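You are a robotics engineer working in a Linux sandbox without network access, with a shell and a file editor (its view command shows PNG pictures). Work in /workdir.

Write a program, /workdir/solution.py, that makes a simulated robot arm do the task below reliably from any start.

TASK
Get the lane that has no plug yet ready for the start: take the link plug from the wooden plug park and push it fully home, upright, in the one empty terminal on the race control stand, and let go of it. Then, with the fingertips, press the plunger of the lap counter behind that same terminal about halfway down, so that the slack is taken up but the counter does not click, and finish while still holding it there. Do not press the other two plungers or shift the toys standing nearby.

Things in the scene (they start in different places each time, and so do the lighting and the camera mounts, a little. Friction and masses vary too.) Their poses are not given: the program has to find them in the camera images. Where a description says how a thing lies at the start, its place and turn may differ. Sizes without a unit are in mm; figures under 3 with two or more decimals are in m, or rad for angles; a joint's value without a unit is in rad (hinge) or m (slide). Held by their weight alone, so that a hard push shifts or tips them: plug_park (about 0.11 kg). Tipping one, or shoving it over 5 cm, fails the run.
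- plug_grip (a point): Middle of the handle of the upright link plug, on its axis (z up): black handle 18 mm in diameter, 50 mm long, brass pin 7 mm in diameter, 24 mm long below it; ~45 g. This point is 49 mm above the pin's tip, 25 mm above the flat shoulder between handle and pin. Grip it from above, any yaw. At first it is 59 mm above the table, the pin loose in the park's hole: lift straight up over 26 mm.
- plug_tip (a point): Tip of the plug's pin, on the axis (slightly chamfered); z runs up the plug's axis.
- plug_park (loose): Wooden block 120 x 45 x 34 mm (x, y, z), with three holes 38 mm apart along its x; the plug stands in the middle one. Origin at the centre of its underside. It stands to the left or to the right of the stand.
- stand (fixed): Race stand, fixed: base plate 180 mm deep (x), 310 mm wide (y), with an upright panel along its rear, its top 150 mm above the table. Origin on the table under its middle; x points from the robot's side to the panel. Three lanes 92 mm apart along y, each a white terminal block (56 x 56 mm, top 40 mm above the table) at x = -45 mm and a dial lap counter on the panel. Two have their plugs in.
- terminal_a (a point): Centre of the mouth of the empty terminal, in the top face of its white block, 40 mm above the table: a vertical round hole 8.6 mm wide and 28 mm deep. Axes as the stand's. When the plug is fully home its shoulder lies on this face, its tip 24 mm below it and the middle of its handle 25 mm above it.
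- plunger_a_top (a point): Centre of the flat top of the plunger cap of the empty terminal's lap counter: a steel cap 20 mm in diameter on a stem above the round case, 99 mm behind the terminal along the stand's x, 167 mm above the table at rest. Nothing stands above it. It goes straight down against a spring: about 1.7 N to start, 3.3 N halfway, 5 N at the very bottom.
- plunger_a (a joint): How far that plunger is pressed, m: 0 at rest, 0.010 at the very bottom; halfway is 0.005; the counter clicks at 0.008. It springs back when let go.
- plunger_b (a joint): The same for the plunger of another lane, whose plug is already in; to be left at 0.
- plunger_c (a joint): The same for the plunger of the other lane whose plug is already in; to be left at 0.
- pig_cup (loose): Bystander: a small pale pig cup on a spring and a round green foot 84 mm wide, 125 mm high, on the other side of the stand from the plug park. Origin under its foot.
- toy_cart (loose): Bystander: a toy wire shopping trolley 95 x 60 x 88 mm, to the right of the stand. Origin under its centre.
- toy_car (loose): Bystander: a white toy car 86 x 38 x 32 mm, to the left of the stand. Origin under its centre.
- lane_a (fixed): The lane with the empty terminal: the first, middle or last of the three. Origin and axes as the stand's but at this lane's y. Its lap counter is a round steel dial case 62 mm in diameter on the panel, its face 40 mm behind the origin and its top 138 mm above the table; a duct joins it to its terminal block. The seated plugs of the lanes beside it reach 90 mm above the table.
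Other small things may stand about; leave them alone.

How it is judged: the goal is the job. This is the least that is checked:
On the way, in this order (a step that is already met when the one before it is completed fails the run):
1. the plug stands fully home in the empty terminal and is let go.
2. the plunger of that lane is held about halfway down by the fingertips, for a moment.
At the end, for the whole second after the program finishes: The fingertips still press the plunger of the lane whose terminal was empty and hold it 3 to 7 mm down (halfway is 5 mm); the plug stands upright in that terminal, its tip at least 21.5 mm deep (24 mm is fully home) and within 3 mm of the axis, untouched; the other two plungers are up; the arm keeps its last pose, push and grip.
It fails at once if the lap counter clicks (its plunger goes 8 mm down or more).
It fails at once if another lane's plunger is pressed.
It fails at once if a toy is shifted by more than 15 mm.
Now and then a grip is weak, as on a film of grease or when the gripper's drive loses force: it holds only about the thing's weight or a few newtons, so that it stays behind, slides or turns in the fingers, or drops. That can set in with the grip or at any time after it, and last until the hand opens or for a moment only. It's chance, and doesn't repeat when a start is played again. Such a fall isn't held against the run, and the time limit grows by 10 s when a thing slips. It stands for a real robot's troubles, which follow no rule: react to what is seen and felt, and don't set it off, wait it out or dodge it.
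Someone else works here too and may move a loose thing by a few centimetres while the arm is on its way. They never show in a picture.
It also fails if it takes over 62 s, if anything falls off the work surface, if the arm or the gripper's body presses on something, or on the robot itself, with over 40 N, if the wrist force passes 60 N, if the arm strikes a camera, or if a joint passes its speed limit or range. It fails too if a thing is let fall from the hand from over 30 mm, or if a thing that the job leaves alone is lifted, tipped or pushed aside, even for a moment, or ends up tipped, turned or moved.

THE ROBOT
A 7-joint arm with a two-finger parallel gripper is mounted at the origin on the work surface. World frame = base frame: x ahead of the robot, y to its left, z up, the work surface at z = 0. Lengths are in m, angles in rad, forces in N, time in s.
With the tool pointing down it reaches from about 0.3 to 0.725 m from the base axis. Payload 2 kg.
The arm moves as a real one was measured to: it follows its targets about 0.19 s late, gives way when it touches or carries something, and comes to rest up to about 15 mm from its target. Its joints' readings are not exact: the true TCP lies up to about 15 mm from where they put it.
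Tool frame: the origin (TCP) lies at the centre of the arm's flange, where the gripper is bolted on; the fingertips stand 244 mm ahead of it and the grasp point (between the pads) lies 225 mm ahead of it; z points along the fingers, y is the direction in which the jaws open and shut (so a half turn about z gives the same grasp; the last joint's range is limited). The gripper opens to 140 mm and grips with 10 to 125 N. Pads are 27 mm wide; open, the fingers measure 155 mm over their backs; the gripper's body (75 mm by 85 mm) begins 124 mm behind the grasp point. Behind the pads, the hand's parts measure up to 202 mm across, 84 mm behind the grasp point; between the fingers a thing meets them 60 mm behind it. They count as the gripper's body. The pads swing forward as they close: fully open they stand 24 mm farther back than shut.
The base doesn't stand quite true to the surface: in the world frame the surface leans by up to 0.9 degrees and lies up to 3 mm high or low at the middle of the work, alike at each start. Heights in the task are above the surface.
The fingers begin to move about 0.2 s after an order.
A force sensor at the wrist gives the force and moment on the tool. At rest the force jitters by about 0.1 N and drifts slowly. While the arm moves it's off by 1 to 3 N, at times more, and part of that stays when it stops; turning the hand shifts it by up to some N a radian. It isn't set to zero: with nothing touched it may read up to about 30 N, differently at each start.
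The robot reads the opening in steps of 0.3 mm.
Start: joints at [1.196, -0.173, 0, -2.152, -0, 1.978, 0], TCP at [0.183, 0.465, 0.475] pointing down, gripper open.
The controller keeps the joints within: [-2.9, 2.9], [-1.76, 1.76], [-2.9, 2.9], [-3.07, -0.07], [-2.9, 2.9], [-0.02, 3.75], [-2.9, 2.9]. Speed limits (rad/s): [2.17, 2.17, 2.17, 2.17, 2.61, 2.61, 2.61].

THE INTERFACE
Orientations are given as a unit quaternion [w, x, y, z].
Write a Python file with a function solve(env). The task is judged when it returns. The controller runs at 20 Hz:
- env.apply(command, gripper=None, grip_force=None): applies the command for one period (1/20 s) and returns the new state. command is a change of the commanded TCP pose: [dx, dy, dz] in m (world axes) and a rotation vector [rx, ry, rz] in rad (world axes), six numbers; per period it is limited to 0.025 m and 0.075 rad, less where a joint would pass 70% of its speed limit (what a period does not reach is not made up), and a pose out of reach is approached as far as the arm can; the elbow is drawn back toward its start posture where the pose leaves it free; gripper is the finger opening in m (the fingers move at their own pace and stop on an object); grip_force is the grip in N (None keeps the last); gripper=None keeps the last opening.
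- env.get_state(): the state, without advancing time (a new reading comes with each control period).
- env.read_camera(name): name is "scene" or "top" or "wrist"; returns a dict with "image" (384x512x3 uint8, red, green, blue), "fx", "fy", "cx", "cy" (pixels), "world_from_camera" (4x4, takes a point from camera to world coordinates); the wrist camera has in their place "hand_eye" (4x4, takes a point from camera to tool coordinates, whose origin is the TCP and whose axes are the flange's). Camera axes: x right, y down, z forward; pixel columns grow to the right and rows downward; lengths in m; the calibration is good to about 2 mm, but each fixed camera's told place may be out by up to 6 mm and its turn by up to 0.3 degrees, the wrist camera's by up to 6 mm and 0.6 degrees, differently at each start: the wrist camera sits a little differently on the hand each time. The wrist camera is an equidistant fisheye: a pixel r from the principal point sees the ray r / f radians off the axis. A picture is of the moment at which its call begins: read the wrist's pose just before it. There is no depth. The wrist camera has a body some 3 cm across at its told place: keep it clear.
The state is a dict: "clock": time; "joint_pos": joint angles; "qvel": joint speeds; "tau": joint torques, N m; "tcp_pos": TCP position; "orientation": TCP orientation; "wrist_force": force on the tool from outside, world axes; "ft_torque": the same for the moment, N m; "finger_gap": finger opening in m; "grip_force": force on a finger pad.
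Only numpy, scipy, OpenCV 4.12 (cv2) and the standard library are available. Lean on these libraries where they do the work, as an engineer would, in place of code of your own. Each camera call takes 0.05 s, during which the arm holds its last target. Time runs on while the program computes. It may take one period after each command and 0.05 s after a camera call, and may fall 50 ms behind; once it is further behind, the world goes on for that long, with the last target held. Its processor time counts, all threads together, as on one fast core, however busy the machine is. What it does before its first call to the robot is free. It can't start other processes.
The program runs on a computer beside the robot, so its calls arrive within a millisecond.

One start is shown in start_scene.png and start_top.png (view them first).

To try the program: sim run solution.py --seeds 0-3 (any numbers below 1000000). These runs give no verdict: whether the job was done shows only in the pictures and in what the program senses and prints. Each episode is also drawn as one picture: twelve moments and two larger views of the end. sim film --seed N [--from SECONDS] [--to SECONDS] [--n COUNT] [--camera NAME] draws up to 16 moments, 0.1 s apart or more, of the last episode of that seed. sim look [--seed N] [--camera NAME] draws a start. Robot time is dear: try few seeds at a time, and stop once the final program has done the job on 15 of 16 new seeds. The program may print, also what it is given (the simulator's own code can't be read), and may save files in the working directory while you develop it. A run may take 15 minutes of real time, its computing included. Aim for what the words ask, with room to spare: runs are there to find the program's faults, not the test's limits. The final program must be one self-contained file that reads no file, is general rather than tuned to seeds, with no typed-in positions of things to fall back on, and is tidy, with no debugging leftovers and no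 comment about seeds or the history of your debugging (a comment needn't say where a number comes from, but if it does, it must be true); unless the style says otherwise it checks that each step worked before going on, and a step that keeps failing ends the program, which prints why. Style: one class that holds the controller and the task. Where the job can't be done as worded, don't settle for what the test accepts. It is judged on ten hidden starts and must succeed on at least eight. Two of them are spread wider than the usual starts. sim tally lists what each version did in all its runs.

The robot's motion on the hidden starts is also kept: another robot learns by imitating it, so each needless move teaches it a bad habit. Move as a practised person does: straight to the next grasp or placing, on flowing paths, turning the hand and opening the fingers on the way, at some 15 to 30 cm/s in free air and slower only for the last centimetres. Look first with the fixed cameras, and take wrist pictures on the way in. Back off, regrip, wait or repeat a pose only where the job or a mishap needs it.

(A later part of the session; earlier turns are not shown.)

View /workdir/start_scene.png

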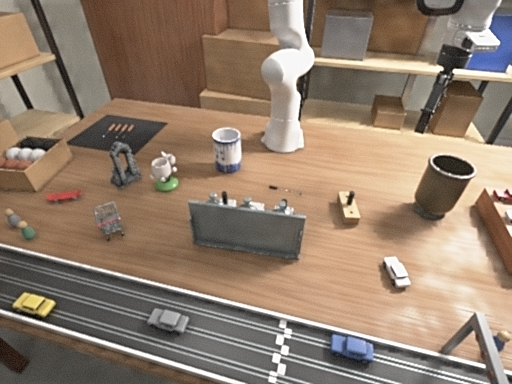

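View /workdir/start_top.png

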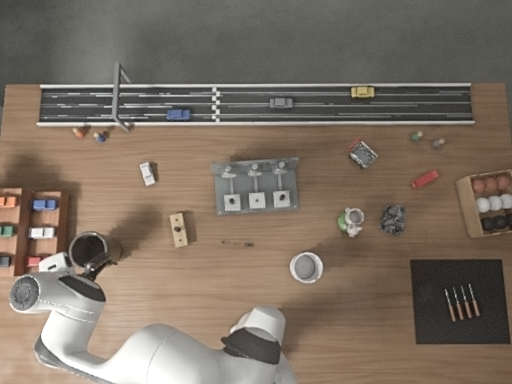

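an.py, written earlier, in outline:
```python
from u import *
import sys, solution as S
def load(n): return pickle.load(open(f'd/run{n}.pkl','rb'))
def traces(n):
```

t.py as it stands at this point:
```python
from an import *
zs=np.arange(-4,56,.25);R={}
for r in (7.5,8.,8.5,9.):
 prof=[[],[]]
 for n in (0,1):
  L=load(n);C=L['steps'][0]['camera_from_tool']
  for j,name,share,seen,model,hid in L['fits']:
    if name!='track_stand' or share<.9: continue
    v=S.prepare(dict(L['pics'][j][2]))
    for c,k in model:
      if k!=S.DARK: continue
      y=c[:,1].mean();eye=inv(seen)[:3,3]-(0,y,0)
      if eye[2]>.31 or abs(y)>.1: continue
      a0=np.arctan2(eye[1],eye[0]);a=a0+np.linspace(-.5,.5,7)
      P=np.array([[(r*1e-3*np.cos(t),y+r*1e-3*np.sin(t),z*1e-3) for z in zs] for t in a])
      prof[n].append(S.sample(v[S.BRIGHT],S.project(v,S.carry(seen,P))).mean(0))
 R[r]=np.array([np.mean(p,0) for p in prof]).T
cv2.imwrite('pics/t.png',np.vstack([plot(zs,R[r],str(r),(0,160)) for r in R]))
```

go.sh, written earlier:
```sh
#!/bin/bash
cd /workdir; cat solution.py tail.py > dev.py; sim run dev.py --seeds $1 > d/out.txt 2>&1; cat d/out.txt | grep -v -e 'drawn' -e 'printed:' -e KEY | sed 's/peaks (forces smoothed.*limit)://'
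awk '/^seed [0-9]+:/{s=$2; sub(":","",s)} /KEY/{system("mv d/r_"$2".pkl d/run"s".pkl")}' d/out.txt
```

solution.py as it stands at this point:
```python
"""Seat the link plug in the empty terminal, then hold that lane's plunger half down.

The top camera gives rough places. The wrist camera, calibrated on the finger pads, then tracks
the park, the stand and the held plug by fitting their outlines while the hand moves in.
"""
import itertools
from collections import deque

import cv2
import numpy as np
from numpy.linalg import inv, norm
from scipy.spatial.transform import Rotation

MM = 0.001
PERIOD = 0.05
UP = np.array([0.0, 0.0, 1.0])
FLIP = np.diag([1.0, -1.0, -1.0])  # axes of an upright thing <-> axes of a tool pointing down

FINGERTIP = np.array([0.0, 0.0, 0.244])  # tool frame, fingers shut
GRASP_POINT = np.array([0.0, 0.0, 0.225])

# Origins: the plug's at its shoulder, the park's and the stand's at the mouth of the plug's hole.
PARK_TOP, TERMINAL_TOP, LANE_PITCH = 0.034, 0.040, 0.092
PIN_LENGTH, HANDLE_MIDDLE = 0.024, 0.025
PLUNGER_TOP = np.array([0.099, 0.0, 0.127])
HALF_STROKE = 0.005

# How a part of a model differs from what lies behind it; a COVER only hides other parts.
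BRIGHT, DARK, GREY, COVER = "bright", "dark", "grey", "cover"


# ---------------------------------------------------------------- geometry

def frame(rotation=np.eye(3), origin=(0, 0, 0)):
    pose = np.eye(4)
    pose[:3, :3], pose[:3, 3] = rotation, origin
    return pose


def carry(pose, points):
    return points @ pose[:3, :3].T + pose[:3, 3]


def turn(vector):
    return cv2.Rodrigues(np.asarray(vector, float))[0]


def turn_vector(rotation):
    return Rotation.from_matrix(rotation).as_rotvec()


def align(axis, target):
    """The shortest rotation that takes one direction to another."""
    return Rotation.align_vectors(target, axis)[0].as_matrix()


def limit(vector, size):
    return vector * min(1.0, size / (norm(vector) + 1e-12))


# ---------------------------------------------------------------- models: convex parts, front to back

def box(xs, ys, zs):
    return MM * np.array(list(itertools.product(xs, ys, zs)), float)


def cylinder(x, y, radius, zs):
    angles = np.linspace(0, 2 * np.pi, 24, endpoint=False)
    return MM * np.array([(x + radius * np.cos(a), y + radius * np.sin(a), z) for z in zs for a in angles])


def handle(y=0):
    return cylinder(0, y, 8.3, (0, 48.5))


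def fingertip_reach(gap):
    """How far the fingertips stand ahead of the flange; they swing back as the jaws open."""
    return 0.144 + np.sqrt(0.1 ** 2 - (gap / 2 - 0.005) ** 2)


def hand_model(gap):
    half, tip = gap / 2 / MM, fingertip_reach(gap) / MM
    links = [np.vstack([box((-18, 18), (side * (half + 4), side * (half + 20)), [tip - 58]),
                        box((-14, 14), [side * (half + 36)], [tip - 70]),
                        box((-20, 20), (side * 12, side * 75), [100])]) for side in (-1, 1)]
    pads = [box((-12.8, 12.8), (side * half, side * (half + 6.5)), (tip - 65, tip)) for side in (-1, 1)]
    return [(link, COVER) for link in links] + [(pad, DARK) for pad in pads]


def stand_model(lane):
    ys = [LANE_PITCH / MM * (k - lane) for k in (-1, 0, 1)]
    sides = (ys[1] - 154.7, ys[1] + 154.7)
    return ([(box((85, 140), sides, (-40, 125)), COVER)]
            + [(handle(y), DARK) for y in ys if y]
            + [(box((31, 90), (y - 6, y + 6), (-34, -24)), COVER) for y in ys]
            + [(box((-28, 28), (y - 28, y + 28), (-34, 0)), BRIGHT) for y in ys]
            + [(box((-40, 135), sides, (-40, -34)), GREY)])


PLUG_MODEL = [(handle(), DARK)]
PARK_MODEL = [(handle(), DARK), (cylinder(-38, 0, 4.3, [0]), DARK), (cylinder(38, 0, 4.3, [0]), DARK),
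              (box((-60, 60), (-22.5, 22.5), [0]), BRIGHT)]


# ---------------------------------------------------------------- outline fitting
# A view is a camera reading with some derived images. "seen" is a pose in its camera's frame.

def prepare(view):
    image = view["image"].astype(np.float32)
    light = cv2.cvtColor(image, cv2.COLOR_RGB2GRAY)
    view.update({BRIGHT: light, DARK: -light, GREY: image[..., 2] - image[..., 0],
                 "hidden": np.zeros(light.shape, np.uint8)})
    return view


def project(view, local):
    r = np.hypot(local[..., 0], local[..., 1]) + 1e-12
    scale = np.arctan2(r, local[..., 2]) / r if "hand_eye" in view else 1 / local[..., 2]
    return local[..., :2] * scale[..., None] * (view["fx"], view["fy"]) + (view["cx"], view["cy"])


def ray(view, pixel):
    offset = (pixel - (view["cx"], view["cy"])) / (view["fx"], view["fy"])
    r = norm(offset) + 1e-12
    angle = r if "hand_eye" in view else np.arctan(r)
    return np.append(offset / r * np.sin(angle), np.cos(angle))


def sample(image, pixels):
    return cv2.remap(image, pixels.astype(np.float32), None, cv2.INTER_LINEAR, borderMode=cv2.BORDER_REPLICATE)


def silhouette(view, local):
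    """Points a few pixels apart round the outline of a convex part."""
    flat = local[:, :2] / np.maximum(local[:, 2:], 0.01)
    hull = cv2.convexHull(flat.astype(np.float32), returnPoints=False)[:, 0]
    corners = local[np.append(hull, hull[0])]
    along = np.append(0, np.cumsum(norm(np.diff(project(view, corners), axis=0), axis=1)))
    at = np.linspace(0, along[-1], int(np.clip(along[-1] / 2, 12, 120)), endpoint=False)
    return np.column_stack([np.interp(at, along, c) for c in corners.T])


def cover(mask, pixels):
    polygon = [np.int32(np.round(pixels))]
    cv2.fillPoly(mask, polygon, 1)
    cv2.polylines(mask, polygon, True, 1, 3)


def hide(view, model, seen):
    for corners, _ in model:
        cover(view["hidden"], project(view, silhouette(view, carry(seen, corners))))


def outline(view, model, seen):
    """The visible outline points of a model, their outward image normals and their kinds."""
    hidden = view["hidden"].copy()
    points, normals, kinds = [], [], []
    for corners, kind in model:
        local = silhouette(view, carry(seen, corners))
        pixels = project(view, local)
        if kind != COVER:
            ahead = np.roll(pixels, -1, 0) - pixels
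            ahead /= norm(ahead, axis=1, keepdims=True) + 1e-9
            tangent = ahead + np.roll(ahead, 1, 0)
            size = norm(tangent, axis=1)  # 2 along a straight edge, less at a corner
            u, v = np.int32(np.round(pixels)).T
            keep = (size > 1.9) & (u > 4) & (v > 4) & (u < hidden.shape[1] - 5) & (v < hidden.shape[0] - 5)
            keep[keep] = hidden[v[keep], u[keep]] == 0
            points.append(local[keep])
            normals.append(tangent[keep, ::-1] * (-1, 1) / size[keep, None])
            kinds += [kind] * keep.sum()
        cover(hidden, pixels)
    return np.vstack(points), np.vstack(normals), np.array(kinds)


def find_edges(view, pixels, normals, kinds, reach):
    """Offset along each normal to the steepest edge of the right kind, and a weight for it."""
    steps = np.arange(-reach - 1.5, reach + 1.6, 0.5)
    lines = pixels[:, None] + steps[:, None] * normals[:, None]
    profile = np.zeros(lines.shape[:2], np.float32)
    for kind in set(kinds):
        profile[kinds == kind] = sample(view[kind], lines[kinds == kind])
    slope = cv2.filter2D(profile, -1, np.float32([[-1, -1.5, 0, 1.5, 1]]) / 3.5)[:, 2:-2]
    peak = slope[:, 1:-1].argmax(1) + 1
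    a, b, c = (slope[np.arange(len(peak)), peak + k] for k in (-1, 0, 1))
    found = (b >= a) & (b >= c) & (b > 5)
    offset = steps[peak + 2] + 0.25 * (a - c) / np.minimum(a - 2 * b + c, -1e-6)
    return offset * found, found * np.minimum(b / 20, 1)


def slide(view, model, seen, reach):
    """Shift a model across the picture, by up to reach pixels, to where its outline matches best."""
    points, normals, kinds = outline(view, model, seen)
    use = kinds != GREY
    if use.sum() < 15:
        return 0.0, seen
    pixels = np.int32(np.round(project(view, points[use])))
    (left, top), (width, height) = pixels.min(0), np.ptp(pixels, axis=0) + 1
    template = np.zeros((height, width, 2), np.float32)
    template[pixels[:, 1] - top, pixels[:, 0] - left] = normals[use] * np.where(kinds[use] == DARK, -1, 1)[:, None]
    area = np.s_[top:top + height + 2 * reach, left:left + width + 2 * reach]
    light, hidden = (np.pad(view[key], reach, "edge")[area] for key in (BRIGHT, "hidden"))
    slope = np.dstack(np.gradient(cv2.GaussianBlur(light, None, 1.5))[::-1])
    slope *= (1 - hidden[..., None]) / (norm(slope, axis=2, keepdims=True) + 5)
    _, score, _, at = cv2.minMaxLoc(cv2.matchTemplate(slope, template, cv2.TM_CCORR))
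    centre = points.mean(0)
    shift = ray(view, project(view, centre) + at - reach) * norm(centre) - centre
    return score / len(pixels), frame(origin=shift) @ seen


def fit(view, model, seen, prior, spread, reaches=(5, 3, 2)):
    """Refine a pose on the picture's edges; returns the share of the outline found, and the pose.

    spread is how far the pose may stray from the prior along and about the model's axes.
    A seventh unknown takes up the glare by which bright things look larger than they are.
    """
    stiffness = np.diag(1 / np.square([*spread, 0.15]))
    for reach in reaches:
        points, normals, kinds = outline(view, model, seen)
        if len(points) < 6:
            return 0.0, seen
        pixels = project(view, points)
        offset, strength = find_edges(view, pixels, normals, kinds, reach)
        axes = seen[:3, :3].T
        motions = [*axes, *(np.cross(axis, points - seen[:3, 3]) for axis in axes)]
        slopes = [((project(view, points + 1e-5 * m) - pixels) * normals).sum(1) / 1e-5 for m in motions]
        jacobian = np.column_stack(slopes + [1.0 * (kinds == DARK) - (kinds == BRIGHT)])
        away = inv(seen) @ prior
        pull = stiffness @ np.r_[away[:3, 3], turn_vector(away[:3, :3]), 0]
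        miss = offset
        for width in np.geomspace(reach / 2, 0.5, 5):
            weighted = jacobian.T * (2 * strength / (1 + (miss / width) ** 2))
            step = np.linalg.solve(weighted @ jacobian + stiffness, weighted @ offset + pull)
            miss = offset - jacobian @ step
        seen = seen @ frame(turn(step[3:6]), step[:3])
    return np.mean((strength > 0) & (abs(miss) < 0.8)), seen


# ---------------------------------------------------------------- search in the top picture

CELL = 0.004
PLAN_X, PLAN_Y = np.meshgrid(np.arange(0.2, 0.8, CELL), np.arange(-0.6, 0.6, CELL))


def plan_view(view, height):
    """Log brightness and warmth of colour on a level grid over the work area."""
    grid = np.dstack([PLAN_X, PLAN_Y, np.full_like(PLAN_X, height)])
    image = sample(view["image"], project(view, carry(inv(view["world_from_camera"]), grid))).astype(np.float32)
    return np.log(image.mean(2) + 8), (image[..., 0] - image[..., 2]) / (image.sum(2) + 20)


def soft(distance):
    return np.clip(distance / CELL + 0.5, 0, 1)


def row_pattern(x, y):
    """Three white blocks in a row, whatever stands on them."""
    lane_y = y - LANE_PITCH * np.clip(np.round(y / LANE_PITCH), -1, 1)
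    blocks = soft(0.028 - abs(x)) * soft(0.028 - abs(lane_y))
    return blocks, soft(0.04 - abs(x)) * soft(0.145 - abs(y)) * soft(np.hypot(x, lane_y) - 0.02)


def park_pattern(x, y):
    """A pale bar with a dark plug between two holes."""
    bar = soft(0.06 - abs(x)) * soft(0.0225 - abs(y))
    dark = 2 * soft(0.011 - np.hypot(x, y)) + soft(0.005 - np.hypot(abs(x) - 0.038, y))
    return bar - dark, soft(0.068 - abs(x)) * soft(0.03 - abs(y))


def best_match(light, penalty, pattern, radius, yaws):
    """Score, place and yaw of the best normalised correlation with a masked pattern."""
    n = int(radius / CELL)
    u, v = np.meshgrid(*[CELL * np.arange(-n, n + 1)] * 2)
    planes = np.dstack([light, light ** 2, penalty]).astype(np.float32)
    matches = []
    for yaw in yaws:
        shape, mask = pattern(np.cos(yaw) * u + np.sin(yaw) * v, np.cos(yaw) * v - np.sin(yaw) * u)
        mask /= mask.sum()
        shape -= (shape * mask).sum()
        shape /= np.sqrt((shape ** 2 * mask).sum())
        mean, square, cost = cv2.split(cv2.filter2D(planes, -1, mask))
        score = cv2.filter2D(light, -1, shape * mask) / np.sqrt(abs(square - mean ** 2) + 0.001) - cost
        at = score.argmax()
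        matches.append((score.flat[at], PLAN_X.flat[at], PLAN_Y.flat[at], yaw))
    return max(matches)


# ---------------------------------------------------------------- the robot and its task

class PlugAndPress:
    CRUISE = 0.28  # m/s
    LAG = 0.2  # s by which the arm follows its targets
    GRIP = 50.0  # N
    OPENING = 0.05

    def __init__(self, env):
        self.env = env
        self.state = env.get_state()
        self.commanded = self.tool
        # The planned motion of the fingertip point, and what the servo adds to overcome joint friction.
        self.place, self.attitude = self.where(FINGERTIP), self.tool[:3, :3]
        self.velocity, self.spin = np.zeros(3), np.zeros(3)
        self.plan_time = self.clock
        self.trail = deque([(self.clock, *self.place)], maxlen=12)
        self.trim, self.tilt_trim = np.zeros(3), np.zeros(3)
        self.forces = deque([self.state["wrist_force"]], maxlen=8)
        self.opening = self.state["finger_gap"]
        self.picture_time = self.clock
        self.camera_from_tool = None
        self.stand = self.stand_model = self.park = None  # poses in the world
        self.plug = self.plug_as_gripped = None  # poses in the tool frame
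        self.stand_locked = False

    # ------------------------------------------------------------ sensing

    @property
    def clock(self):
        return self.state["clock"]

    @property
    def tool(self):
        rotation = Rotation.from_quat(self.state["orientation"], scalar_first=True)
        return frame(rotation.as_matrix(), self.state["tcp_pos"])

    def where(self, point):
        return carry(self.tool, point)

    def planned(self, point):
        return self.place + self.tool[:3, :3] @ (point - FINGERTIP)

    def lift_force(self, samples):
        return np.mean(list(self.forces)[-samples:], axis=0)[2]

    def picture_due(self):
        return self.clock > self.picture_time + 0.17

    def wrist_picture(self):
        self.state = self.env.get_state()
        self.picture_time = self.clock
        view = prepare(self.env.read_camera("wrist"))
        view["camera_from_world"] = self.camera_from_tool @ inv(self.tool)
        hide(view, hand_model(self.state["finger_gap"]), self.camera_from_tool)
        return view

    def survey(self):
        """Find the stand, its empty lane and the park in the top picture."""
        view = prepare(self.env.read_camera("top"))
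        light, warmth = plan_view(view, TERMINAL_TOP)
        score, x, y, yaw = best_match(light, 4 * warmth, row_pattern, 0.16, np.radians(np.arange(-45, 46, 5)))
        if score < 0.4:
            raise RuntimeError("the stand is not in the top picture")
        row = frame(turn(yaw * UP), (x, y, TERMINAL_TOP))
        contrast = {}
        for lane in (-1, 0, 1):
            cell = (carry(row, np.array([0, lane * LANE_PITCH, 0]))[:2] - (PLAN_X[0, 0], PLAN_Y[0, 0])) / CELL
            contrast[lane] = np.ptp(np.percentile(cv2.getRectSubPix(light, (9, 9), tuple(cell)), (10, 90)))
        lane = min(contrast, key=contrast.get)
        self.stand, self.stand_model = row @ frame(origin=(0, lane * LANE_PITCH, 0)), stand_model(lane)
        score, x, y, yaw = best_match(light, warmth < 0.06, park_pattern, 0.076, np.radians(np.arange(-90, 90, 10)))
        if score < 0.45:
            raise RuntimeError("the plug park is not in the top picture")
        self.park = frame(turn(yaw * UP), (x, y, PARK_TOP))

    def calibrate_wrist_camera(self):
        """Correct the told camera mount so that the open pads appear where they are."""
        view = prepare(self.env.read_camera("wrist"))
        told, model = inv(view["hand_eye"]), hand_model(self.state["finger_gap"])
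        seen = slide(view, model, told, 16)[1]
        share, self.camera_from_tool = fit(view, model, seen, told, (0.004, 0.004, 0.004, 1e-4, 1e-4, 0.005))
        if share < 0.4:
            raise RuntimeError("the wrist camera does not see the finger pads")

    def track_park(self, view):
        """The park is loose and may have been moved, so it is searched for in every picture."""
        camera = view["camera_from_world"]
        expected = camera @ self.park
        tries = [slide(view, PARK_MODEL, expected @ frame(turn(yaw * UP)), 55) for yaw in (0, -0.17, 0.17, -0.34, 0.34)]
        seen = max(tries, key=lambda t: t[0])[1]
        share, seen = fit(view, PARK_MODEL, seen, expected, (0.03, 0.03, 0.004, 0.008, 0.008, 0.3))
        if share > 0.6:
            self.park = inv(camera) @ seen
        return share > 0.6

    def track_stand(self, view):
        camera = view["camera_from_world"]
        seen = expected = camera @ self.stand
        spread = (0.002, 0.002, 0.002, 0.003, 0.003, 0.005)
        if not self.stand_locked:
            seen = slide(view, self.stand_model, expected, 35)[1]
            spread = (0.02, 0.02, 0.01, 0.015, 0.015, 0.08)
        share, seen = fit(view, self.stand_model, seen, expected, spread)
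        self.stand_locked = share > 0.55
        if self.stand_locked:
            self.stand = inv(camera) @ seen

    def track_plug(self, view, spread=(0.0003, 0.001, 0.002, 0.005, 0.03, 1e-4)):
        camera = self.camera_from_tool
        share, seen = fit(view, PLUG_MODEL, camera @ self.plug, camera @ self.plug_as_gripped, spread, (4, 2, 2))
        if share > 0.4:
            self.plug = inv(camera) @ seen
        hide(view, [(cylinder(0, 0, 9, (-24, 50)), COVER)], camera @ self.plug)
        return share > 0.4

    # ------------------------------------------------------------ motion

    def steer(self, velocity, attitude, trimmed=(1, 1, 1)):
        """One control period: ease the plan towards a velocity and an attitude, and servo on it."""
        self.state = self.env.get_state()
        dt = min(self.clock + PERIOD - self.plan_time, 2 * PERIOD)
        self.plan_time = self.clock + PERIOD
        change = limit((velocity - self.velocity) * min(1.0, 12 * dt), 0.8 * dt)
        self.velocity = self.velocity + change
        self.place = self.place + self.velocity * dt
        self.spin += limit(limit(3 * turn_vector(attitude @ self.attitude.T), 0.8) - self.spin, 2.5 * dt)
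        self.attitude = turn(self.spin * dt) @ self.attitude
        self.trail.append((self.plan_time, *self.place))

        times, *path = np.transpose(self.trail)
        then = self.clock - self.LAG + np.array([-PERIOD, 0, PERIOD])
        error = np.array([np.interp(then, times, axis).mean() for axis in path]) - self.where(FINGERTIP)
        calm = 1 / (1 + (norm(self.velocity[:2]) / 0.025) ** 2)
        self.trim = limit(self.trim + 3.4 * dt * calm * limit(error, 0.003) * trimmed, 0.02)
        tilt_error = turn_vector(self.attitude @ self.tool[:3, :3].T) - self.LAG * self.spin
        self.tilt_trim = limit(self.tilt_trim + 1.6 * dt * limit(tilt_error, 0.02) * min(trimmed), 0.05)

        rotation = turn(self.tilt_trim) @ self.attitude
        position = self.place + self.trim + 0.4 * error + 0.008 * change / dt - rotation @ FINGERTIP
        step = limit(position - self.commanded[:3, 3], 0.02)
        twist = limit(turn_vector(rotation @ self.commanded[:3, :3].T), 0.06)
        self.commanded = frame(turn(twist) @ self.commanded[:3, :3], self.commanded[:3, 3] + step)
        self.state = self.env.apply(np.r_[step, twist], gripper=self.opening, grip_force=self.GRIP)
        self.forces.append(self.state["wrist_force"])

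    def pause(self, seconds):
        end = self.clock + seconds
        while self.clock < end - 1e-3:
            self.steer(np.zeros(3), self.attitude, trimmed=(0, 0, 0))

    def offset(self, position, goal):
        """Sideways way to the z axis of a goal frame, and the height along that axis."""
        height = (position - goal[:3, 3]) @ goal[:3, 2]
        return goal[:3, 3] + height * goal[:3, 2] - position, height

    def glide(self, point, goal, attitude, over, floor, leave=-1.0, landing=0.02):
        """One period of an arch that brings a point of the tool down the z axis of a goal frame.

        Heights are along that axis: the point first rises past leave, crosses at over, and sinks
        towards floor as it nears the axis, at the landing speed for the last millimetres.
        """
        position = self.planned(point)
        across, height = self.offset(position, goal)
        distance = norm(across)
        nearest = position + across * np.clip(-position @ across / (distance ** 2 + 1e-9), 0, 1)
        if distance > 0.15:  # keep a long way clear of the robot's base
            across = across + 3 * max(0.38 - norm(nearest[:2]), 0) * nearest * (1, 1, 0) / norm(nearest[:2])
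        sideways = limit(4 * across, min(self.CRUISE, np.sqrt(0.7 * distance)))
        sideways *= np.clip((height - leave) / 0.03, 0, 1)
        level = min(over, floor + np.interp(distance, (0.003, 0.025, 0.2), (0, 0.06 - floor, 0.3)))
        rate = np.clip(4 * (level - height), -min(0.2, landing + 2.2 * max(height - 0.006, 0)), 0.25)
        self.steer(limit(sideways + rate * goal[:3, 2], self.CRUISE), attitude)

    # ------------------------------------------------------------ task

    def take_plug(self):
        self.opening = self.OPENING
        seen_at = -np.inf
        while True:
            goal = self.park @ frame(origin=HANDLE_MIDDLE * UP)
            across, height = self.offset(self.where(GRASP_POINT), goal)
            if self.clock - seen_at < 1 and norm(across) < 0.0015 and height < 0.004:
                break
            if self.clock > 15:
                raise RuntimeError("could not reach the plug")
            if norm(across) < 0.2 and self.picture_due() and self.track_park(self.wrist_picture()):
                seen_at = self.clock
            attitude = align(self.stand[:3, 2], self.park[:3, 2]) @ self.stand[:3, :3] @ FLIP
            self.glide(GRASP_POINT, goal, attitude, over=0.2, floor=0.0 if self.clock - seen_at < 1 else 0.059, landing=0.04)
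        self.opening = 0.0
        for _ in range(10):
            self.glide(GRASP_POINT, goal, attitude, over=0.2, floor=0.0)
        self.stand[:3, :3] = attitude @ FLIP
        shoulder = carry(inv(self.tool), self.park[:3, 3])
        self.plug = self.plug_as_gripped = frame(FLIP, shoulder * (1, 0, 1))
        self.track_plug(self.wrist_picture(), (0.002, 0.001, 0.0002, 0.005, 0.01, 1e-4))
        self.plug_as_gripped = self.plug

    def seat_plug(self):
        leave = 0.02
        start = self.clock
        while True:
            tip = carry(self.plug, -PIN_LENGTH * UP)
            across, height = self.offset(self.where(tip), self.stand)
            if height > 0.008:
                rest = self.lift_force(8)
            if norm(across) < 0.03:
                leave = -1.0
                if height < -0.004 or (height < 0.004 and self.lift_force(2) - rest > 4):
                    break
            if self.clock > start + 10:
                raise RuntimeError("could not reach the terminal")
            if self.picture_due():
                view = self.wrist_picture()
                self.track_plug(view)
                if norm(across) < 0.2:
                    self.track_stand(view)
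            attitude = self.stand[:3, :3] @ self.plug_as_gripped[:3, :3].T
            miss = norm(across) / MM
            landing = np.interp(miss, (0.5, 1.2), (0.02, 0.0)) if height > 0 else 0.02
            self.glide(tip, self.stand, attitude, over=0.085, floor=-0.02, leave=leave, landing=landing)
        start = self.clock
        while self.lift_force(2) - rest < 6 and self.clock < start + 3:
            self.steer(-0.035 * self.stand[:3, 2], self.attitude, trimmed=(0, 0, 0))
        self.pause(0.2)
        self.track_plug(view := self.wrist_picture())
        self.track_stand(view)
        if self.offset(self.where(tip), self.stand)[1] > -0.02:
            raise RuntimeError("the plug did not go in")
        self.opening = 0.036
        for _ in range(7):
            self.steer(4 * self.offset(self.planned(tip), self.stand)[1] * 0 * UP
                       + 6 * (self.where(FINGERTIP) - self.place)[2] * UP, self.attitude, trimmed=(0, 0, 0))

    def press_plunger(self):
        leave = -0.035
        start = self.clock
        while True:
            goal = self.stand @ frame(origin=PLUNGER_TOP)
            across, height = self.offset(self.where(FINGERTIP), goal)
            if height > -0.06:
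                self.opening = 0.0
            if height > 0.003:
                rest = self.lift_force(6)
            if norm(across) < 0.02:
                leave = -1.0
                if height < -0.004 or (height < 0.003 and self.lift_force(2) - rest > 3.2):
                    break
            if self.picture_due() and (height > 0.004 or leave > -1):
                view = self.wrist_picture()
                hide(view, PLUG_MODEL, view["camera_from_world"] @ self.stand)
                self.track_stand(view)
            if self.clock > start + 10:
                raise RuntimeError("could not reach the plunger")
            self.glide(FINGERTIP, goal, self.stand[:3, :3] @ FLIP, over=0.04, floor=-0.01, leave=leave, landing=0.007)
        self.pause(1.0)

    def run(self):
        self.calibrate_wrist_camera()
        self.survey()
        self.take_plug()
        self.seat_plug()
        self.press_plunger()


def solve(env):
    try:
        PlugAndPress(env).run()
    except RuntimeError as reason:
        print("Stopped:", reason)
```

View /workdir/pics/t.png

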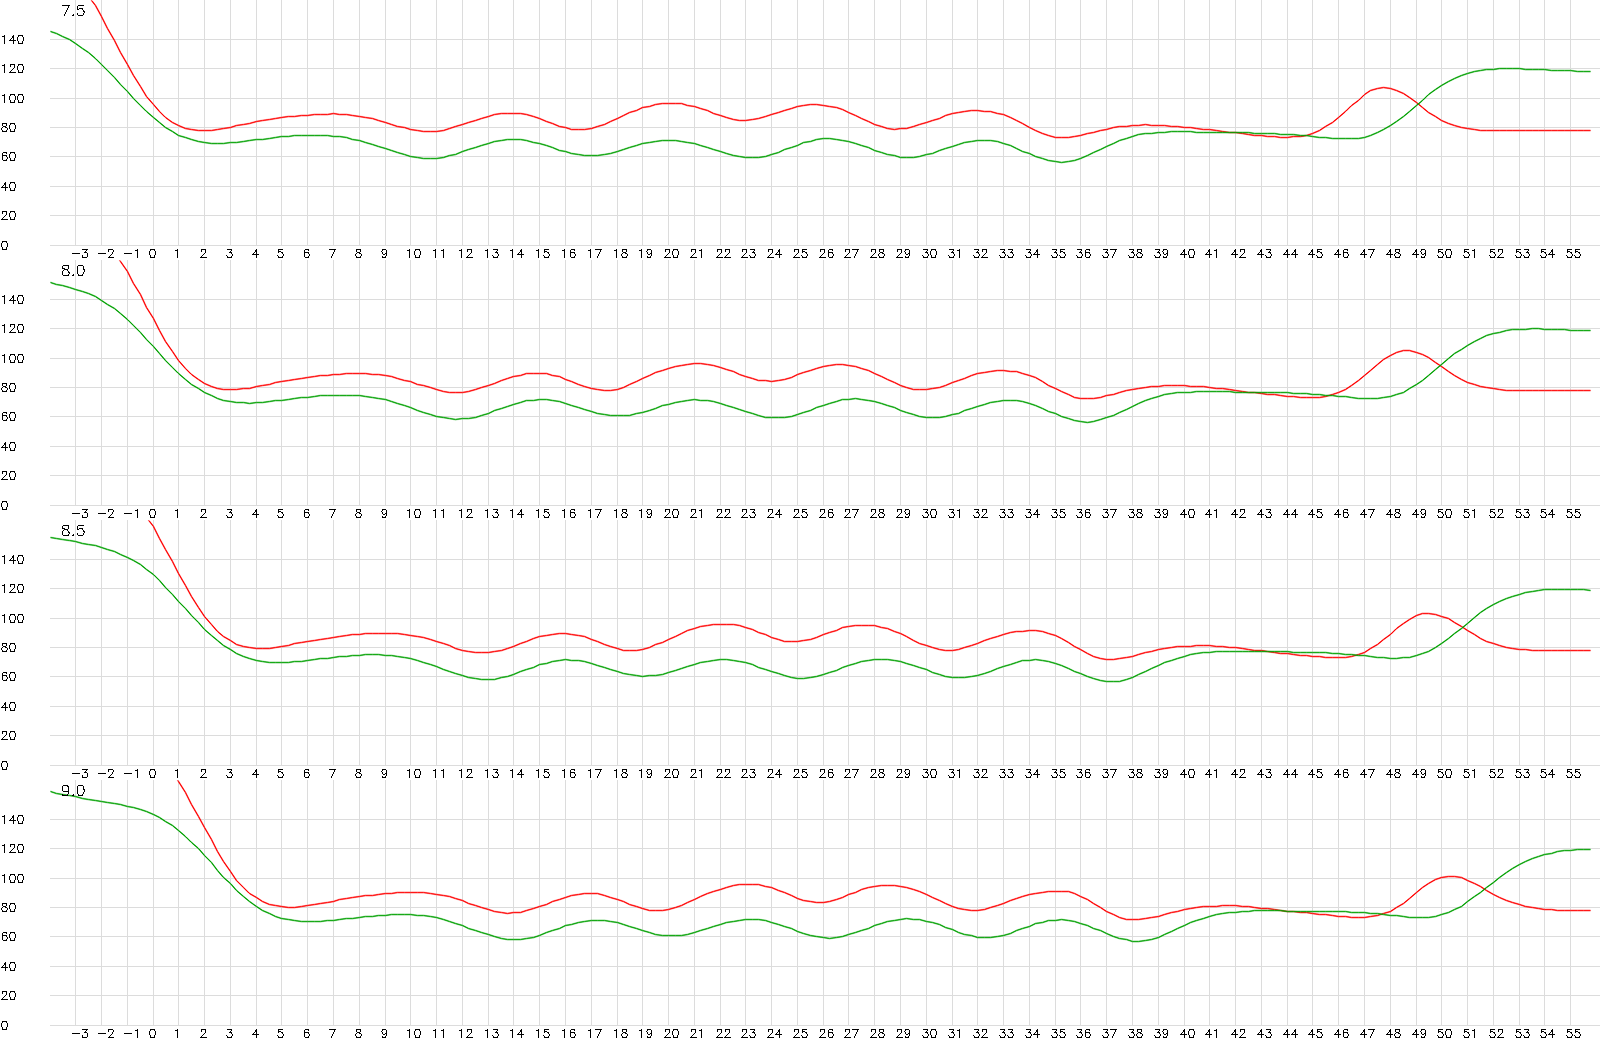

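```bash
cd /workdir; python3 - <<'E'
s=open('solution.py').read()
s=s.replace('''BRIGHT, DARK, GREY, COVER = "bright", "dark", "grey", "cover"''','''# A RIB is a thin dark ring, of which the camera sees the near side.
BRIGHT, DARK, GREY, RIB, COVER = "bright", "dark", "grey", "rib", "cover"''')
s=s.replace("    return cylinder(0, y, 8.3, (0, 48.5))","    return np.vstack([cylinder(0, y, 8.0, (0, 50)), cylinder(0, y, 8.6, (12, 36))])")
a=s.index("PLUG_MODEL = ");b=s.index("# ---------------------------------------------------------------- outline fitting")
s=s[:a]+'''PLUG_MODEL = [(cylinder(0, 0, 8.0, [z]), RIB) for z in range(12, 37, 6)] + [(handle(), DARK)]


def park_model(eye):
    """The top face, less those edges beyond which a side face of like colour shows to the eye."""
    xs, ys, zs = (-60, 60), (-22.5, 22.5), (-34, 0)
    sides = ([box([x], ys, zs) for x in xs if eye[0] / MM / x > 1]
             + [box(xs, [y], zs) for y in ys if eye[1] / MM / y > 1])
    holes = [cylinder(x, 0, 4.3, [0]) for x in (-38, 38)]
    return (PLUG_MODEL + [(hole, DARK) for hole in holes] + [(side, COVER) for side in sides]
            + [(box(xs, ys, [0]), BRIGHT)])


'''+s[b:]
s=s.replace("DARK: -light, GREY","DARK: -light, RIB: light, GREY")
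s=s.replace('''            points.append(local[keep])
''','''            if kind == RIB:
                spokes, sight = local - local.mean(0), local.mean(0)
                facing = -spokes @ sight
                keep &= facing > 0.7 * facing.max()
            points.append(local[keep])
''')
s=s.replace('''        cover(hidden, pixels)
    return np.v''','''        if kind != RIB:
            cover(hidden, pixels)
    return np.v''')
s=s.replace('''    peak = slope[:, 1:-1]''','''    line = cv2.filter2D(profile, -1, np.float32([[1, 0, 0, -2, 0, 0, 1]]) / 2)[:, 2:-2]
    slope[kinds == RIB] = (line * (abs(steps[2:-2]) <= 1.5))[kinds == RIB]
    peak = slope[:, 1:-1]''')
s=s.replace("    use = kinds != GREY","    use = (kinds == BRIGHT) | (kinds == DARK)")
s=s.replace('''        tries = [slide(view, PARK_MODEL,''','''        model = park_model(inv(expected)[:3, 3])
        tries = [slide(view, model,''').replace("fit(view, PARK_MODEL,","fit(view, model,")
open('solution.py','w').write(s)
E
cat > t.py <<'E'
from an import *
ims=[]
for n in (0,1):
  L=load(n);C=L['steps'][0]['camera_from_tool'];W=L['steps'][0]['park']
  for i,(nm,s,v) in enumerate(L['pics']):
    if nm!='wrist' or not 1.2<s['clock']<4.3: continue
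    v=S.prepare(dict(v));S.hide(v,S.hand_model(s['finger_gap']),C);cam=C@inv(tool(s));e=cam@W;m=S.park_model(inv(e)[:3,3])
    sc,se=S.slide(v,m,e,55);q,se=S.fit(v,m,se,e,(0.03, 0.03, 0.004, 0.008, 0.008, 0.3));W=inv(cam)@se
    up=se@S.frame(S.align(np.array([1.,0,0]),(inv(se)@C)[:3,0]*(1,1,0)))
    q2,p=S.fit(v,S.PLUG_MODEL[:5]+[(S.handle(),S.COVER)],up,up,(.002,.002,1e-5,1e-5,1e-5,1e-5),(2,2));q3,p3=S.fit(v,S.PLUG_MODEL[5:],up,up,(.002,.002,1e-5,1e-5,1e-5,1e-5),(2,2))
    print(n,'%.2f sc %.2f q %.2f'%(s['clock'],sc,q),W[:3,3]*1e3,np.degrees(S.turn_vector(W[:3,:3])),'tool',(inv(C)@se)[:3,3]*1e3,'ribs %.2f'%q2,(inv(up)@p)[:2,3]*1e3,'sil %.2f'%q3,(inv(up)@p3)[:2,3]*1e3)
  for i,(nm,s,v) in enumerate(L['pics']):
    F=[f for f in L['fits'] if f[0]==i and f[1]=='track_plug']
    if not F:continue
    v=S.prepare(dict(v));S.hide(v,S.hand_model(s['finger_gap']),C);up=C@S.frame(S.FLIP,((.0019,0,.2534),(-.0005,0,.249))[n])
    q2,p=S.fit(v,S.PLUG_MODEL[:5]+[(S.handle(),S.COVER)],up,up,(.002,.002,1e-5,1e-5,1e-5,1e-5),(2,2));q3,p3=S.fit(v,S.PLUG_MODEL[5:],up,up,(.002,.002,1e-5,1e-5,1e-5,1e-5),(2,2));q4,p4=S.fit(v,S.PLUG_MODEL,up,up,(.002,.002,1e-5,1e-5,.03,1e-5),(2,2))
    print(n,'%.2f'%s['clock'],'ribs %.2f'%q2,(inv(C)@p)[:2,3]*1e3,'sil %.2f'%q3,(inv(C)@p3)[:2,3]*1e3,'tip %.2f'%q4,S.carry(inv(C)@p4,-.024*S.UP)*1e3)
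E
python3 t.py
```

```text
0 1.34 sc 0.79 q 0.84 [465.13 277.71  37.34] [ -0.06  -0.62 -31.76] tool [ 47.32 135.83 443.02] ribs 0.45 [-0.84  2.04] sil 0.97 [-0.48  0.39]
0 1.54 sc 0.81 q 0.82 [465.06 276.44  36.37] [ -0.1   -1.18 -31.62] tool [ 53.5   82.12 436.97] ribs 0.48 [-1.05  1.51] sil 0.97 [-0.32  0.16]
0 1.74 sc 0.80 q 0.86 [464.03 275.82  36.11] [ -0.1   -1.53 -32.  ] tool [ 33.46  35.46 412.26] ribs 0.56 [-1.72  0.81] sil 0.96 [ 0.19 -0.09]
0 1.94 sc 0.80 q 0.86 [463.76 276.26  32.75] [ -0.12  -1.78 -31.81] tool [ 11.89   9.03 376.87] ribs 0.56 [-0.84 -0.21] sil 0.97 [ 0.13 -0.14]
0 2.14 sc 0.79 q 0.82 [462.55 277.06  32.23] [ -0.19  -1.92 -31.79] tool [  1.45  -1.78 333.32] ribs 0.52 [-1.23  0.09] sil 0.87 [ 0.12 -0.06]
0 2.34 sc 0.80 q 0.77 [461.66 277.67  32.03] [ -0.29  -2.01 -31.74] tool [ -1.31  -5.68 300.02] ribs 0.40 [-0.76 -0.7 ] sil 0.80 [ 0.09 -0.05]
0 2.54 sc 0.78 q 0.86 [460.4  278.13  33.2 ] [ -0.33  -1.85 -31.58] tool [ -1.55  -3.38 276.74] ribs 0.62 [-0.38 -0.26] sil 0.80 [0.1  0.06]
0 2.74 sc 0.73 q 0.82 [459.88 278.49  33.35] [ -0.24  -1.83 -31.57] tool [ -1.69  -1.92 261.3 ] ribs 0.62 [-0.01  0.04] sil 0.76 [0.02 0.01]
0 2.94 sc 0.60 q 0.76 [459.68 278.59  33.04] [ -0.11  -1.68 -31.53] tool [ -2.11  -1.73 254.19] ribs 0.83 [-0.13 -0.25] sil 0.59 [ 0.19 -0.16]
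0 3.14 sc 0.59 q 0.75 [459.63 278.65  32.86] [ -0.14  -1.62 -31.52] tool [ -1.01  -0.58 252.73] ribs 0.81 [-0.1  -0.16] sil 0.57 [ 0.17 -0.06]
0 3.34 sc 0.58 q 0.77 [459.53 278.7   33.14] [ -0.19  -1.64 -31.59] tool [  0.1    0.73 251.5 ] ribs 0.83 [-0.09 -0.17] sil 0.63 [ 0.18 -0.08]
0 3.54 sc 0.58 q 0.82 [459.42 278.74  33.34] [ -0.21  -1.64 -31.59] tool [  0.51   0.77 250.59] ribs 0.93 [-0.1 -0.2] sil 0.73 [ 0.12 -0.1 ]
0 4.14 sc 0.78 q 0.86 [459.23 279.39  32.86] [ -0.34  -1.82 -31.59] tool [  2.6    0.37 254.19] ribs 0.82 [-0.18 -0.16] sil 0.94 [0.05 0.32]
0 4.14 ribs 0.87 [1.79 0.48] sil 0.94 [ 1.88 -0.27] tip 0.83 [  2.46   0.18 277.39]
0 4.34 ribs 0.87 [1.78 0.46] sil 0.94 [ 1.85 -0.28] tip 0.90 [  2.38   0.1  277.4 ]
0 4.54 ribs 0.85 [1.81 0.43] sil 0.71 [ 1.6  -0.07] tip 0.84 [  2.08   0.34 277.4 ]
0 4.74 ribs 0.79 [1.75 0.59] sil 0.94 [ 1.9  -0.13] tip 0.92 [  2.57   0.12 277.39]
0 4.94 ribs 0.74 [1.8  0.45] sil 0.82 [ 1.87 -0.19] tip 0.83 [  2.5    0.16 277.4 ]
0 5.14 ribs 0.79 [1.88 0.34] sil 1.00 [ 1.96 -0.03] tip 0.83 [  2.66   0.21 277.39]
0 5.34 ribs 0.89 [1.83 0.41] sil 1.00 [1.94 0.03] tip 0.89 [  2.49   0.23 277.4 ]
0 5.54 ribs 0.77 [1.82 0.56] sil 1.00 [ 1.96 -0.02] tip 0.90 [  2.57   0.26 277.39]
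0 5.74 ribs 0.77 [1.8  0.35] sil 0.88 [ 1.88 -0.11] tip 0.93 [  2.49   0.1  277.4 ]
0 5.94 ribs 0.77 [1.8  0.41] sil 0.78 [ 1.77 -0.23] tip 0.81 [  2.27   0.15 277.4 ]
0 6.14 ribs 0.82 [1.81 0.23] sil 0.78 [ 1.79 -0.25] tip 0.82 [  2.41  -0.02 277.4 ]
0 6.34 ribs 0.85 [1.8  0.19] sil 0.82 [ 1.87 -0.15] tip 0.88 [  2.44  -0.13 277.4 ]
0 6.54 ribs 0.90 [1.81 0.49] sil 0.83 [ 1.72 -0.29] tip 0.81 [  2.08   0.01 277.4 ]
0 6.74 ribs 0.85 [1.81 0.29] sil 0.83 [ 1.76 -0.25] tip 0.83 [  2.35  -0.04 277.4 ]
0 6.94 ribs 0.69 [1.8  0.29] sil 0.82 [ 1.74 -0.23] tip 0.73 [  2.19   0.08 277.4 ]
0 7.14 ribs 0.82 [1.81 0.33] sil 0.76 [ 1.79 -0.08] tip 0.83 [  2.14   0.3  277.4 ]
0 7.34 ribs 0.87 [1.8  0.35] sil 0.71 [ 1.65 -0.06] tip 0.78 [  2.14   0.29 277.4 ]
0 7.54 ribs 0.82 [1.77 0.39] sil 0.59 [ 1.58 -0.11] tip 0.77 [  2.     0.27 277.4 ]
0 7.74 ribs 0.90 [1.79 0.37] sil 0.59 [ 1.64 -0.15] tip 0.81 [  1.91   0.22 277.4 ]
0 8.74 ribs 0.90 [1.75 0.23] sil 0.89 [ 1.65 -0.02] tip 0.91 [  1.65   0.16 277.4 ]
1 1.24 sc 0.80 q 0.82 [432.63 259.6   39.72] [-0.16 -1.03 -1.92] tool [ 18.01 155.69 441.97] ribs 0.62 [-1.77  2.63] sil 1.00 [-0.22  0.41]
1 1.44 sc 0.81 q 0.87 [432.67 257.77  39.82] [-0.48 -1.73 -1.71] tool [ 33.07  99.57 438.32] ribs 0.52 [-1.77  1.85] sil 0.97 [-0.23  0.34]
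1 1.64 sc 0.82 q 0.84 [432.6  256.42  38.66] [-0.67 -2.11 -1.56] tool [ 27.57  51.96 419.17] ribs 0.48 [-1.36  1.77] sil 1.00 [ 0.34 -0.04]
1 1.84 sc 0.82 q 0.85 [431.79 256.03  37.78] [-0.77 -2.41 -1.5 ] tool [ 10.51  22.08 382.96] ribs 0.56 [-2.04  0.57] sil 1.00 [0.1  0.06]
1 2.04 sc 0.82 q 0.85 [430.95 256.36  36.06] [-0.76 -2.45 -1.33] tool [  1.39   5.21 340.31] ribs 0.60 [-1.96  0.3 ] sil 0.97 [0.06 0.02]
1 2.24 sc 0.81 q 0.83 [429.78 256.84  35.17] [-0.77 -2.25 -1.29] tool [ -1.91  -2.47 304.53] ribs 0.48 [-0.7   0.67] sil 0.95 [ 0.07 -0.02]
1 2.44 sc 0.79 q 0.86 [429.03 257.27  34.87] [-0.78 -2.22 -1.24] tool [ -3.45  -3.73 279.45] ribs 0.57 [-0.27  0.24] sil 0.96 [-0. -0.]
1 2.64 sc 0.76 q 0.87 [428.68 257.64  34.17] [-0.74 -2.31 -1.1 ] tool [ -2.81  -3.2  261.77] ribs 0.82 [-0.1  -0.09] sil 0.91 [-0.04  0.04]
1 2.84 sc 0.72 q 0.84 [428.39 257.82  34.24] [-0.78 -2.43 -1.15] tool [ -2.17  -3.11 252.29] ribs 0.93 [-0.06 -0.07] sil 0.91 [-0.08  0.04]
1 3.04 sc 0.70 q 0.86 [428.6  257.89  33.54] [-0.81 -2.51 -1.02] tool [ -2.28  -2.45 250.23] ribs 0.90 [-0.05 -0.06] sil 0.92 [-0.09  0.04]
1 3.69 sc 0.69 q 0.90 [429.2  258.    32.57] [-0.77 -2.06 -1.3 ] tool [ -0.98  -0.15 248.79] ribs 0.90 [-0.05 -0.29] sil 0.78 [0.03 0.18]
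1 3.89 sc 0.71 q 0.91 [429.39 258.07  33.09] [-0.9  -1.63 -1.22] tool [ -1.2    0.08 249.03] ribs 0.92 [-0.01 -0.11] sil 0.67 [ 0.2  -0.04]
1 4.09 sc 0.59 q 0.71 [431.52 259.76  34.67] [-1.1  -1.69 -1.2 ] tool [ -1.22   1.47 262.44] ribs 0.62 [-0.02  0.73] sil 0.17 [-0.83  0.06]
1 4.29 sc 0.51 q 0.51 [433.01 259.13  36.62] [-1.13 -1.47 -1.25] tool [ -1.22  -1.12 301.82] ribs 0.27 [0.15 1.12] sil 0.18 [ 2.18 -0.52]
1 3.69 ribs 0.92 [-0.84  0.35] sil 0.76 [-0.72 -0.38] tip 0.89 [ -1.1    0.15 273.  ]
1 3.89 ribs 0.92 [-0.86  0.3 ] sil 0.76 [-0.71 -0.46] tip 0.86 [ -1.13   0.16 273.  ]
1 4.09 ribs 0.85 [-0.86  0.17] sil 0.76 [-0.76  0.29] tip 0.88 [ -1.55   0.24 272.99]
1 4.29 ribs 0.90 [-0.84  0.25] sil 0.94 [-0.66  0.22] tip 0.89 [ -1.21   0.19 273.  ]
1 4.49 ribs 0.87 [-0.82  0.21] sil 0.82 [-0.67  0.21] tip 0.86 [ -1.41   0.18 272.99]
1 4.69 ribs 0.92 [-0.82  0.29] sil 0.88 [-1.02  0.21] tip 0.84 [ -0.8    0.31 273.  ]
1 4.89 ribs 0.92 [-0.82  0.28] sil 0.50 [-1.02  0.74] tip 0.79 [ -1.01   0.31 273.  ]
1 5.09 ribs 0.90 [-0.82  0.22] sil 0.81 [-1.24  0.78] tip 0.80 [ -0.7    0.45 273.  ]
1 5.29 ribs 0.90 [-0.82  0.23] sil 0.62 [-1.29  0.66] tip 0.75 [ -1.26   0.31 272.99]
1 5.49 ribs 0.87 [-0.84  0.14] sil 0.71 [-1.32 -0.24] tip 0.77 [ -0.99   0.19 273.  ]
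1 5.69 ribs 0.90 [-0.83  0.17] sil 0.71 [-1.05  0.41] tip 0.80 [ -0.9    0.26 273.  ]
1 5.89 ribs 0.95 [-0.84  0.21] sil 0.65 [-0.96  0.61] tip 0.86 [ -0.64   0.41 273.  ]
1 6.09 ribs 0.92 [-0.83  0.24] sil 0.65 [-1.   0.4] tip 0.80 [ -0.85   0.33 273.  ]
1 6.29 ribs 0.92 [-0.85  0.19] sil 0.65 [-1.04  0.44] tip 0.82 [ -0.75   0.32 273.  ]
1 6.49 ribs 0.95 [-0.83  0.14] sil 0.65 [-1.12  0.45] tip 0.84 [ -0.74   0.27 273.  ]
1 6.69 ribs 0.95 [-0.82  0.14] sil 0.71 [-1.36 -0.1 ] tip 0.79 [ -1.08   0.08 273.  ]
1 6.89 ribs 0.95 [-0.84  0.15] sil 0.56 [-1.14 -0.57] tip 0.79 [ -0.97   0.15 273.  ]
1 7.09 ribs 0.95 [-0.84  0.14] sil 0.59 [-1.15 -0.54] tip 0.75 [ -0.89   0.13 273.  ]
1 7.29 ribs 0.97 [-0.82  0.1 ] sil 0.53 [-1.17 -1.44] tip 0.77 [ -1.07  -0.02 273.  ]
1 8.49 ribs 0.95 [-0.85  0.14] sil 0.67 [-1.18 -0.88] tip 0.84 [ -1.85   0.04 272.98]
```

```bash
cd /workdir; python3 - <<'E'
s=open('solution.py').read()
s=s.replace("def glide(self, point, goal, attitude, over, floor, leave=-1.0, landing=0.02):","def glide(self, point, goal, attitude, over, floor, leave=-1.0, landing=0.02, trimmed=(1, 1, 1)):")
s=s.replace("self.CRUISE), attitude)","self.CRUISE), attitude, trimmed)")
s=s.replace("landing + 2.2 * max(height - 0.006, 0)","landing + 2.6 * max(height - 0.004, 0)")
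s=s.replace("spread=(0.0003, 0.001, 0.002, 0.005, 0.03, 1e-4)","spread=(0.0001, 0.0003, 0.002, 0.003, 0.01, 1e-4)")
s=s.replace('''        self.opening = 0.0
        for _ in range(10):
            self.glide(GRASP_POINT, goal, attitude, over=0.2, floor=0.0)
''','''        self.opening = 0.0
        for _ in range(20):
            self.glide(GRASP_POINT, goal, attitude, over=0.2, floor=0.0, trimmed=(1, 1, 0))
            if self.state["grip_force"] > 0.5 * self.GRIP:
                break
        view = self.wrist_picture()
        self.track_park(view)
''')
s=s.replace("norm(across) < 0.0015 and height < 0.004","norm(across) < 0.0025 and height < 0.005")
s=s.replace("self.track_plug(self.wrist_picture(), (0.002, 0.001, 0.0002, 0.005, 0.01, 1e-4))","self.track_plug(view, (0.001, 0.0003, 0.0001, 0.003, 0.005, 1e-4))")
a=s.index("    def seat_plug");b=s.index("    def run(self)")
s=s[:a]+'''    def seat_plug(self):
        leave = 0.02
        start = self.clock
        pushed = 0
        while True:
            tip = carry(self.plug, -PIN_LENGTH * UP)
            across, height = self.offset(self.where(tip), self.stand)
            if height > 0.006 or leave > 0:
                rest = self.lift_force(8)
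            if norm(across) < 0.03:
                leave = -1.0
            pushed = pushed + 1 if self.lift_force(1) - rest > 3 and height < 0.006 and leave < 0 else 0
            if pushed > (1 if height < -0.021 else 10):
                break
            if self.clock > start + 10:
                raise RuntimeError("could not reach the terminal")
            if self.picture_due():
                view = self.wrist_picture()
                self.track_plug(view)
                if norm(across) < 0.2:
                    self.track_stand(view)
            attitude = self.stand[:3, :3] @ self.plug_as_gripped[:3, :3].T
            landing = np.interp(norm(across), (0.0007, 0.002), (0.02, 0.0)) if height > 0 else 0.04
            trimmed = (1, 1, 1) if height > 0.004 else (1, 1, 0) if height > -0.004 else (0, 0, 0)
            floor = -0.02 if height > 0.004 else max(height - 0.014, -0.034)
            self.glide(tip, self.stand, attitude, over=0.085, floor=floor, leave=leave, landing=landing, trimmed=trimmed)
        if height > -0.018:
            raise RuntimeError("the plug did not go in")
        self.opening = 0.036
        for _ in range(6):
            self.steer(8 * (self.where(FINGERTIP) - self.place)[2] * UP, self.attitude, trimmed=(0, 0, 0))

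    def press_plunger(self):
        leave = -0.04
        start = self.clock
        felt = []
        top = 0.0
        while True:
            goal = self.stand @ frame(origin=PLUNGER_TOP)
            across, height = self.offset(self.where(FINGERTIP), goal)
            if height > -0.07:
                self.opening = 0.0
            if norm(across) < 0.02:
                leave = -1.0
            if leave == -1 and height < 0.012:
                felt.append((height, self.lift_force(1)))
                heights, forces = np.transpose(felt)
                tops = np.linspace(-0.005, 0.005, 101)
                depths = tops[:, None] - heights
                errors = forces - (1.7 + 330 * depths) * np.clip(depths / 0.0005, 0, 1)
                top = tops[np.argmin(errors.var(1) * len(felt) / 0.4 ** 2 + (tops / 0.0015) ** 2)]
                if top - height > HALF_STROKE - 0.0008:
                    break
            elif self.picture_due():
                view = self.wrist_picture()
                hide(view, PLUG_MODEL, view["camera_from_world"] @ self.stand)
                self.track_stand(view)
            if self.clock > start + 10:
                raise RuntimeError("could not reach the plunger")
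            self.glide(FINGERTIP, goal, self.stand[:3, :3] @ FLIP, over=0.035, floor=top - HALF_STROKE - 0.0005, leave=leave, landing=0.012)
        self.pause(0.4)
        height = self.offset(self.where(FINGERTIP), goal)[1]
        print("top %.1f depth %.1f force %.2f" % (top / MM, (top - height) / MM, self.lift_force(5) - np.median(forces[heights > top + MM])))

'''+s[b:]
open('solution.py','w').write(s)
E
cat >> an.py <<'E'
def summ(n):
    L=load(n);st=L['steps'];out='%s T=%.1f'%(n,st[-1]['clock'])
    se=[s for s in st if 'seat_plug' in s['ph'] and s['plug'] is not None]
    if se:
        rel=np.array([S.carry(inv(s['stand'])@tool(s)@s['plug'],-.024*S.UP) for s in se])*1e3;F=np.array([s['wrist_force'][2] for s in se]);near=np.hypot(rel[:,0],rel[:,1])<10
        b=np.median(F[near&(rel[:,2]>3)]) if (near&(rel[:,2]>3)).any() else 0
        k=np.argmax(near&(rel[:,2]<0));m=near&(abs(rel[:,2]+4)<9);k2=np.argmax(near&(F-b>3)&(rel[:,2]<-18))
        z=np.array([s['plug'][2,3] for s in se])*1e3
        out+=' entry %s rimF %.1f home %s plugz %.1f..%.1f gripF %.0f'%(rel[k,:2],(F[m]-b).max() if m.any() else -1,rel[k2],z.min(),z.max(),min(s['grip_force'] for s in se[:-7]))
    for nm in ('park','stand','plug'):
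        q=[f[2] for f in L['fits'] if nm in f[1]]
        if q: out+=' %s %.2f'%(nm,min(q))
    print(out)
E
./go.sh 2-7; python3 -c "
from an import *
for n in range(2,8):summ(n)"
```

```text
seed 2: ran (16.02 s, 0.27 s of it while the program computed)
   {'wrist_N': 6.02, 'joint_speed': 0.34}
    top 0.7 depth 4.7 force 2.61
seed 3: ran (13.77 s, 0.33 s of it while the program computed)
   {'wrist_N': 10.66, 'joint_speed': 0.3}
    top 0.5 depth 5.2 force 3.38
seed 4: ran (13.17 s, 0.32 s of it while the program computed)
   {'wrist_N': 8.21, 'joint_speed': 0.33}
    top 1.2 depth 5.5 force 3.60
seed 5: ran (12.07 s, 0.33 s of it while the program computed)
   {'wrist_N': 13.78, 'joint_speed': 0.29}
    Stopped: the plug did not go in
seed 6: ran (16.02 s, 0.28 s of it while the program computed)
   {'wrist_N': 5.03, 'joint_speed': 0.32}
    top 1.5 depth 5.7 force 2.99
seed 7: ran (13.42 s, 0.27 s of it while the program computed)
   {'wrist_N': 9.58, 'joint_speed': 0.32}
    top 0.8 depth 5.2 force 3.28
6 run
2 T=14.4 entry [-0.04 -0.55] rimF 0.5 home [ -1.36  -0.59 -22.21] plugz 249.1..253.3 gripF 4 park 0.73 stand 0.70 plug 0.70
3 T=12.1 entry [-0.03  0.01] rimF 1.1 home [ -0.2   -0.02 -24.75] plugz 251.6..252.7 gripF 49 park 0.00 stand 0.51 plug 0.66
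4 T=11.5 entry [-0.03  0.58] rimF 0.6 home [  0.17   0.1  -23.34] plugz 250.9..257.4 gripF 4 park 0.73 stand 0.49 plug 0.58
5 T=10.4 entry [ 0.46 -0.99] rimF 13.0 home [-164.21 -528.62  -35.96] plugz 250.1..250.9 gripF 49 park 0.80 stand 0.55 plug 0.75
6 T=14.4 entry [ 0.24 -0.25] rimF 0.7 home [ -0.86  -0.57 -24.57] plugz 251.2..252.2 gripF 49 park 0.76 stand 0.92 plug 0.81
7 T=11.8 entry [-0.38  0.29] rimF 1.2 home [ -0.3   0.  -23.5] plugz 250.3..251.4 gripF 49 park 0.00 stand 0.79 plug 0.81
```

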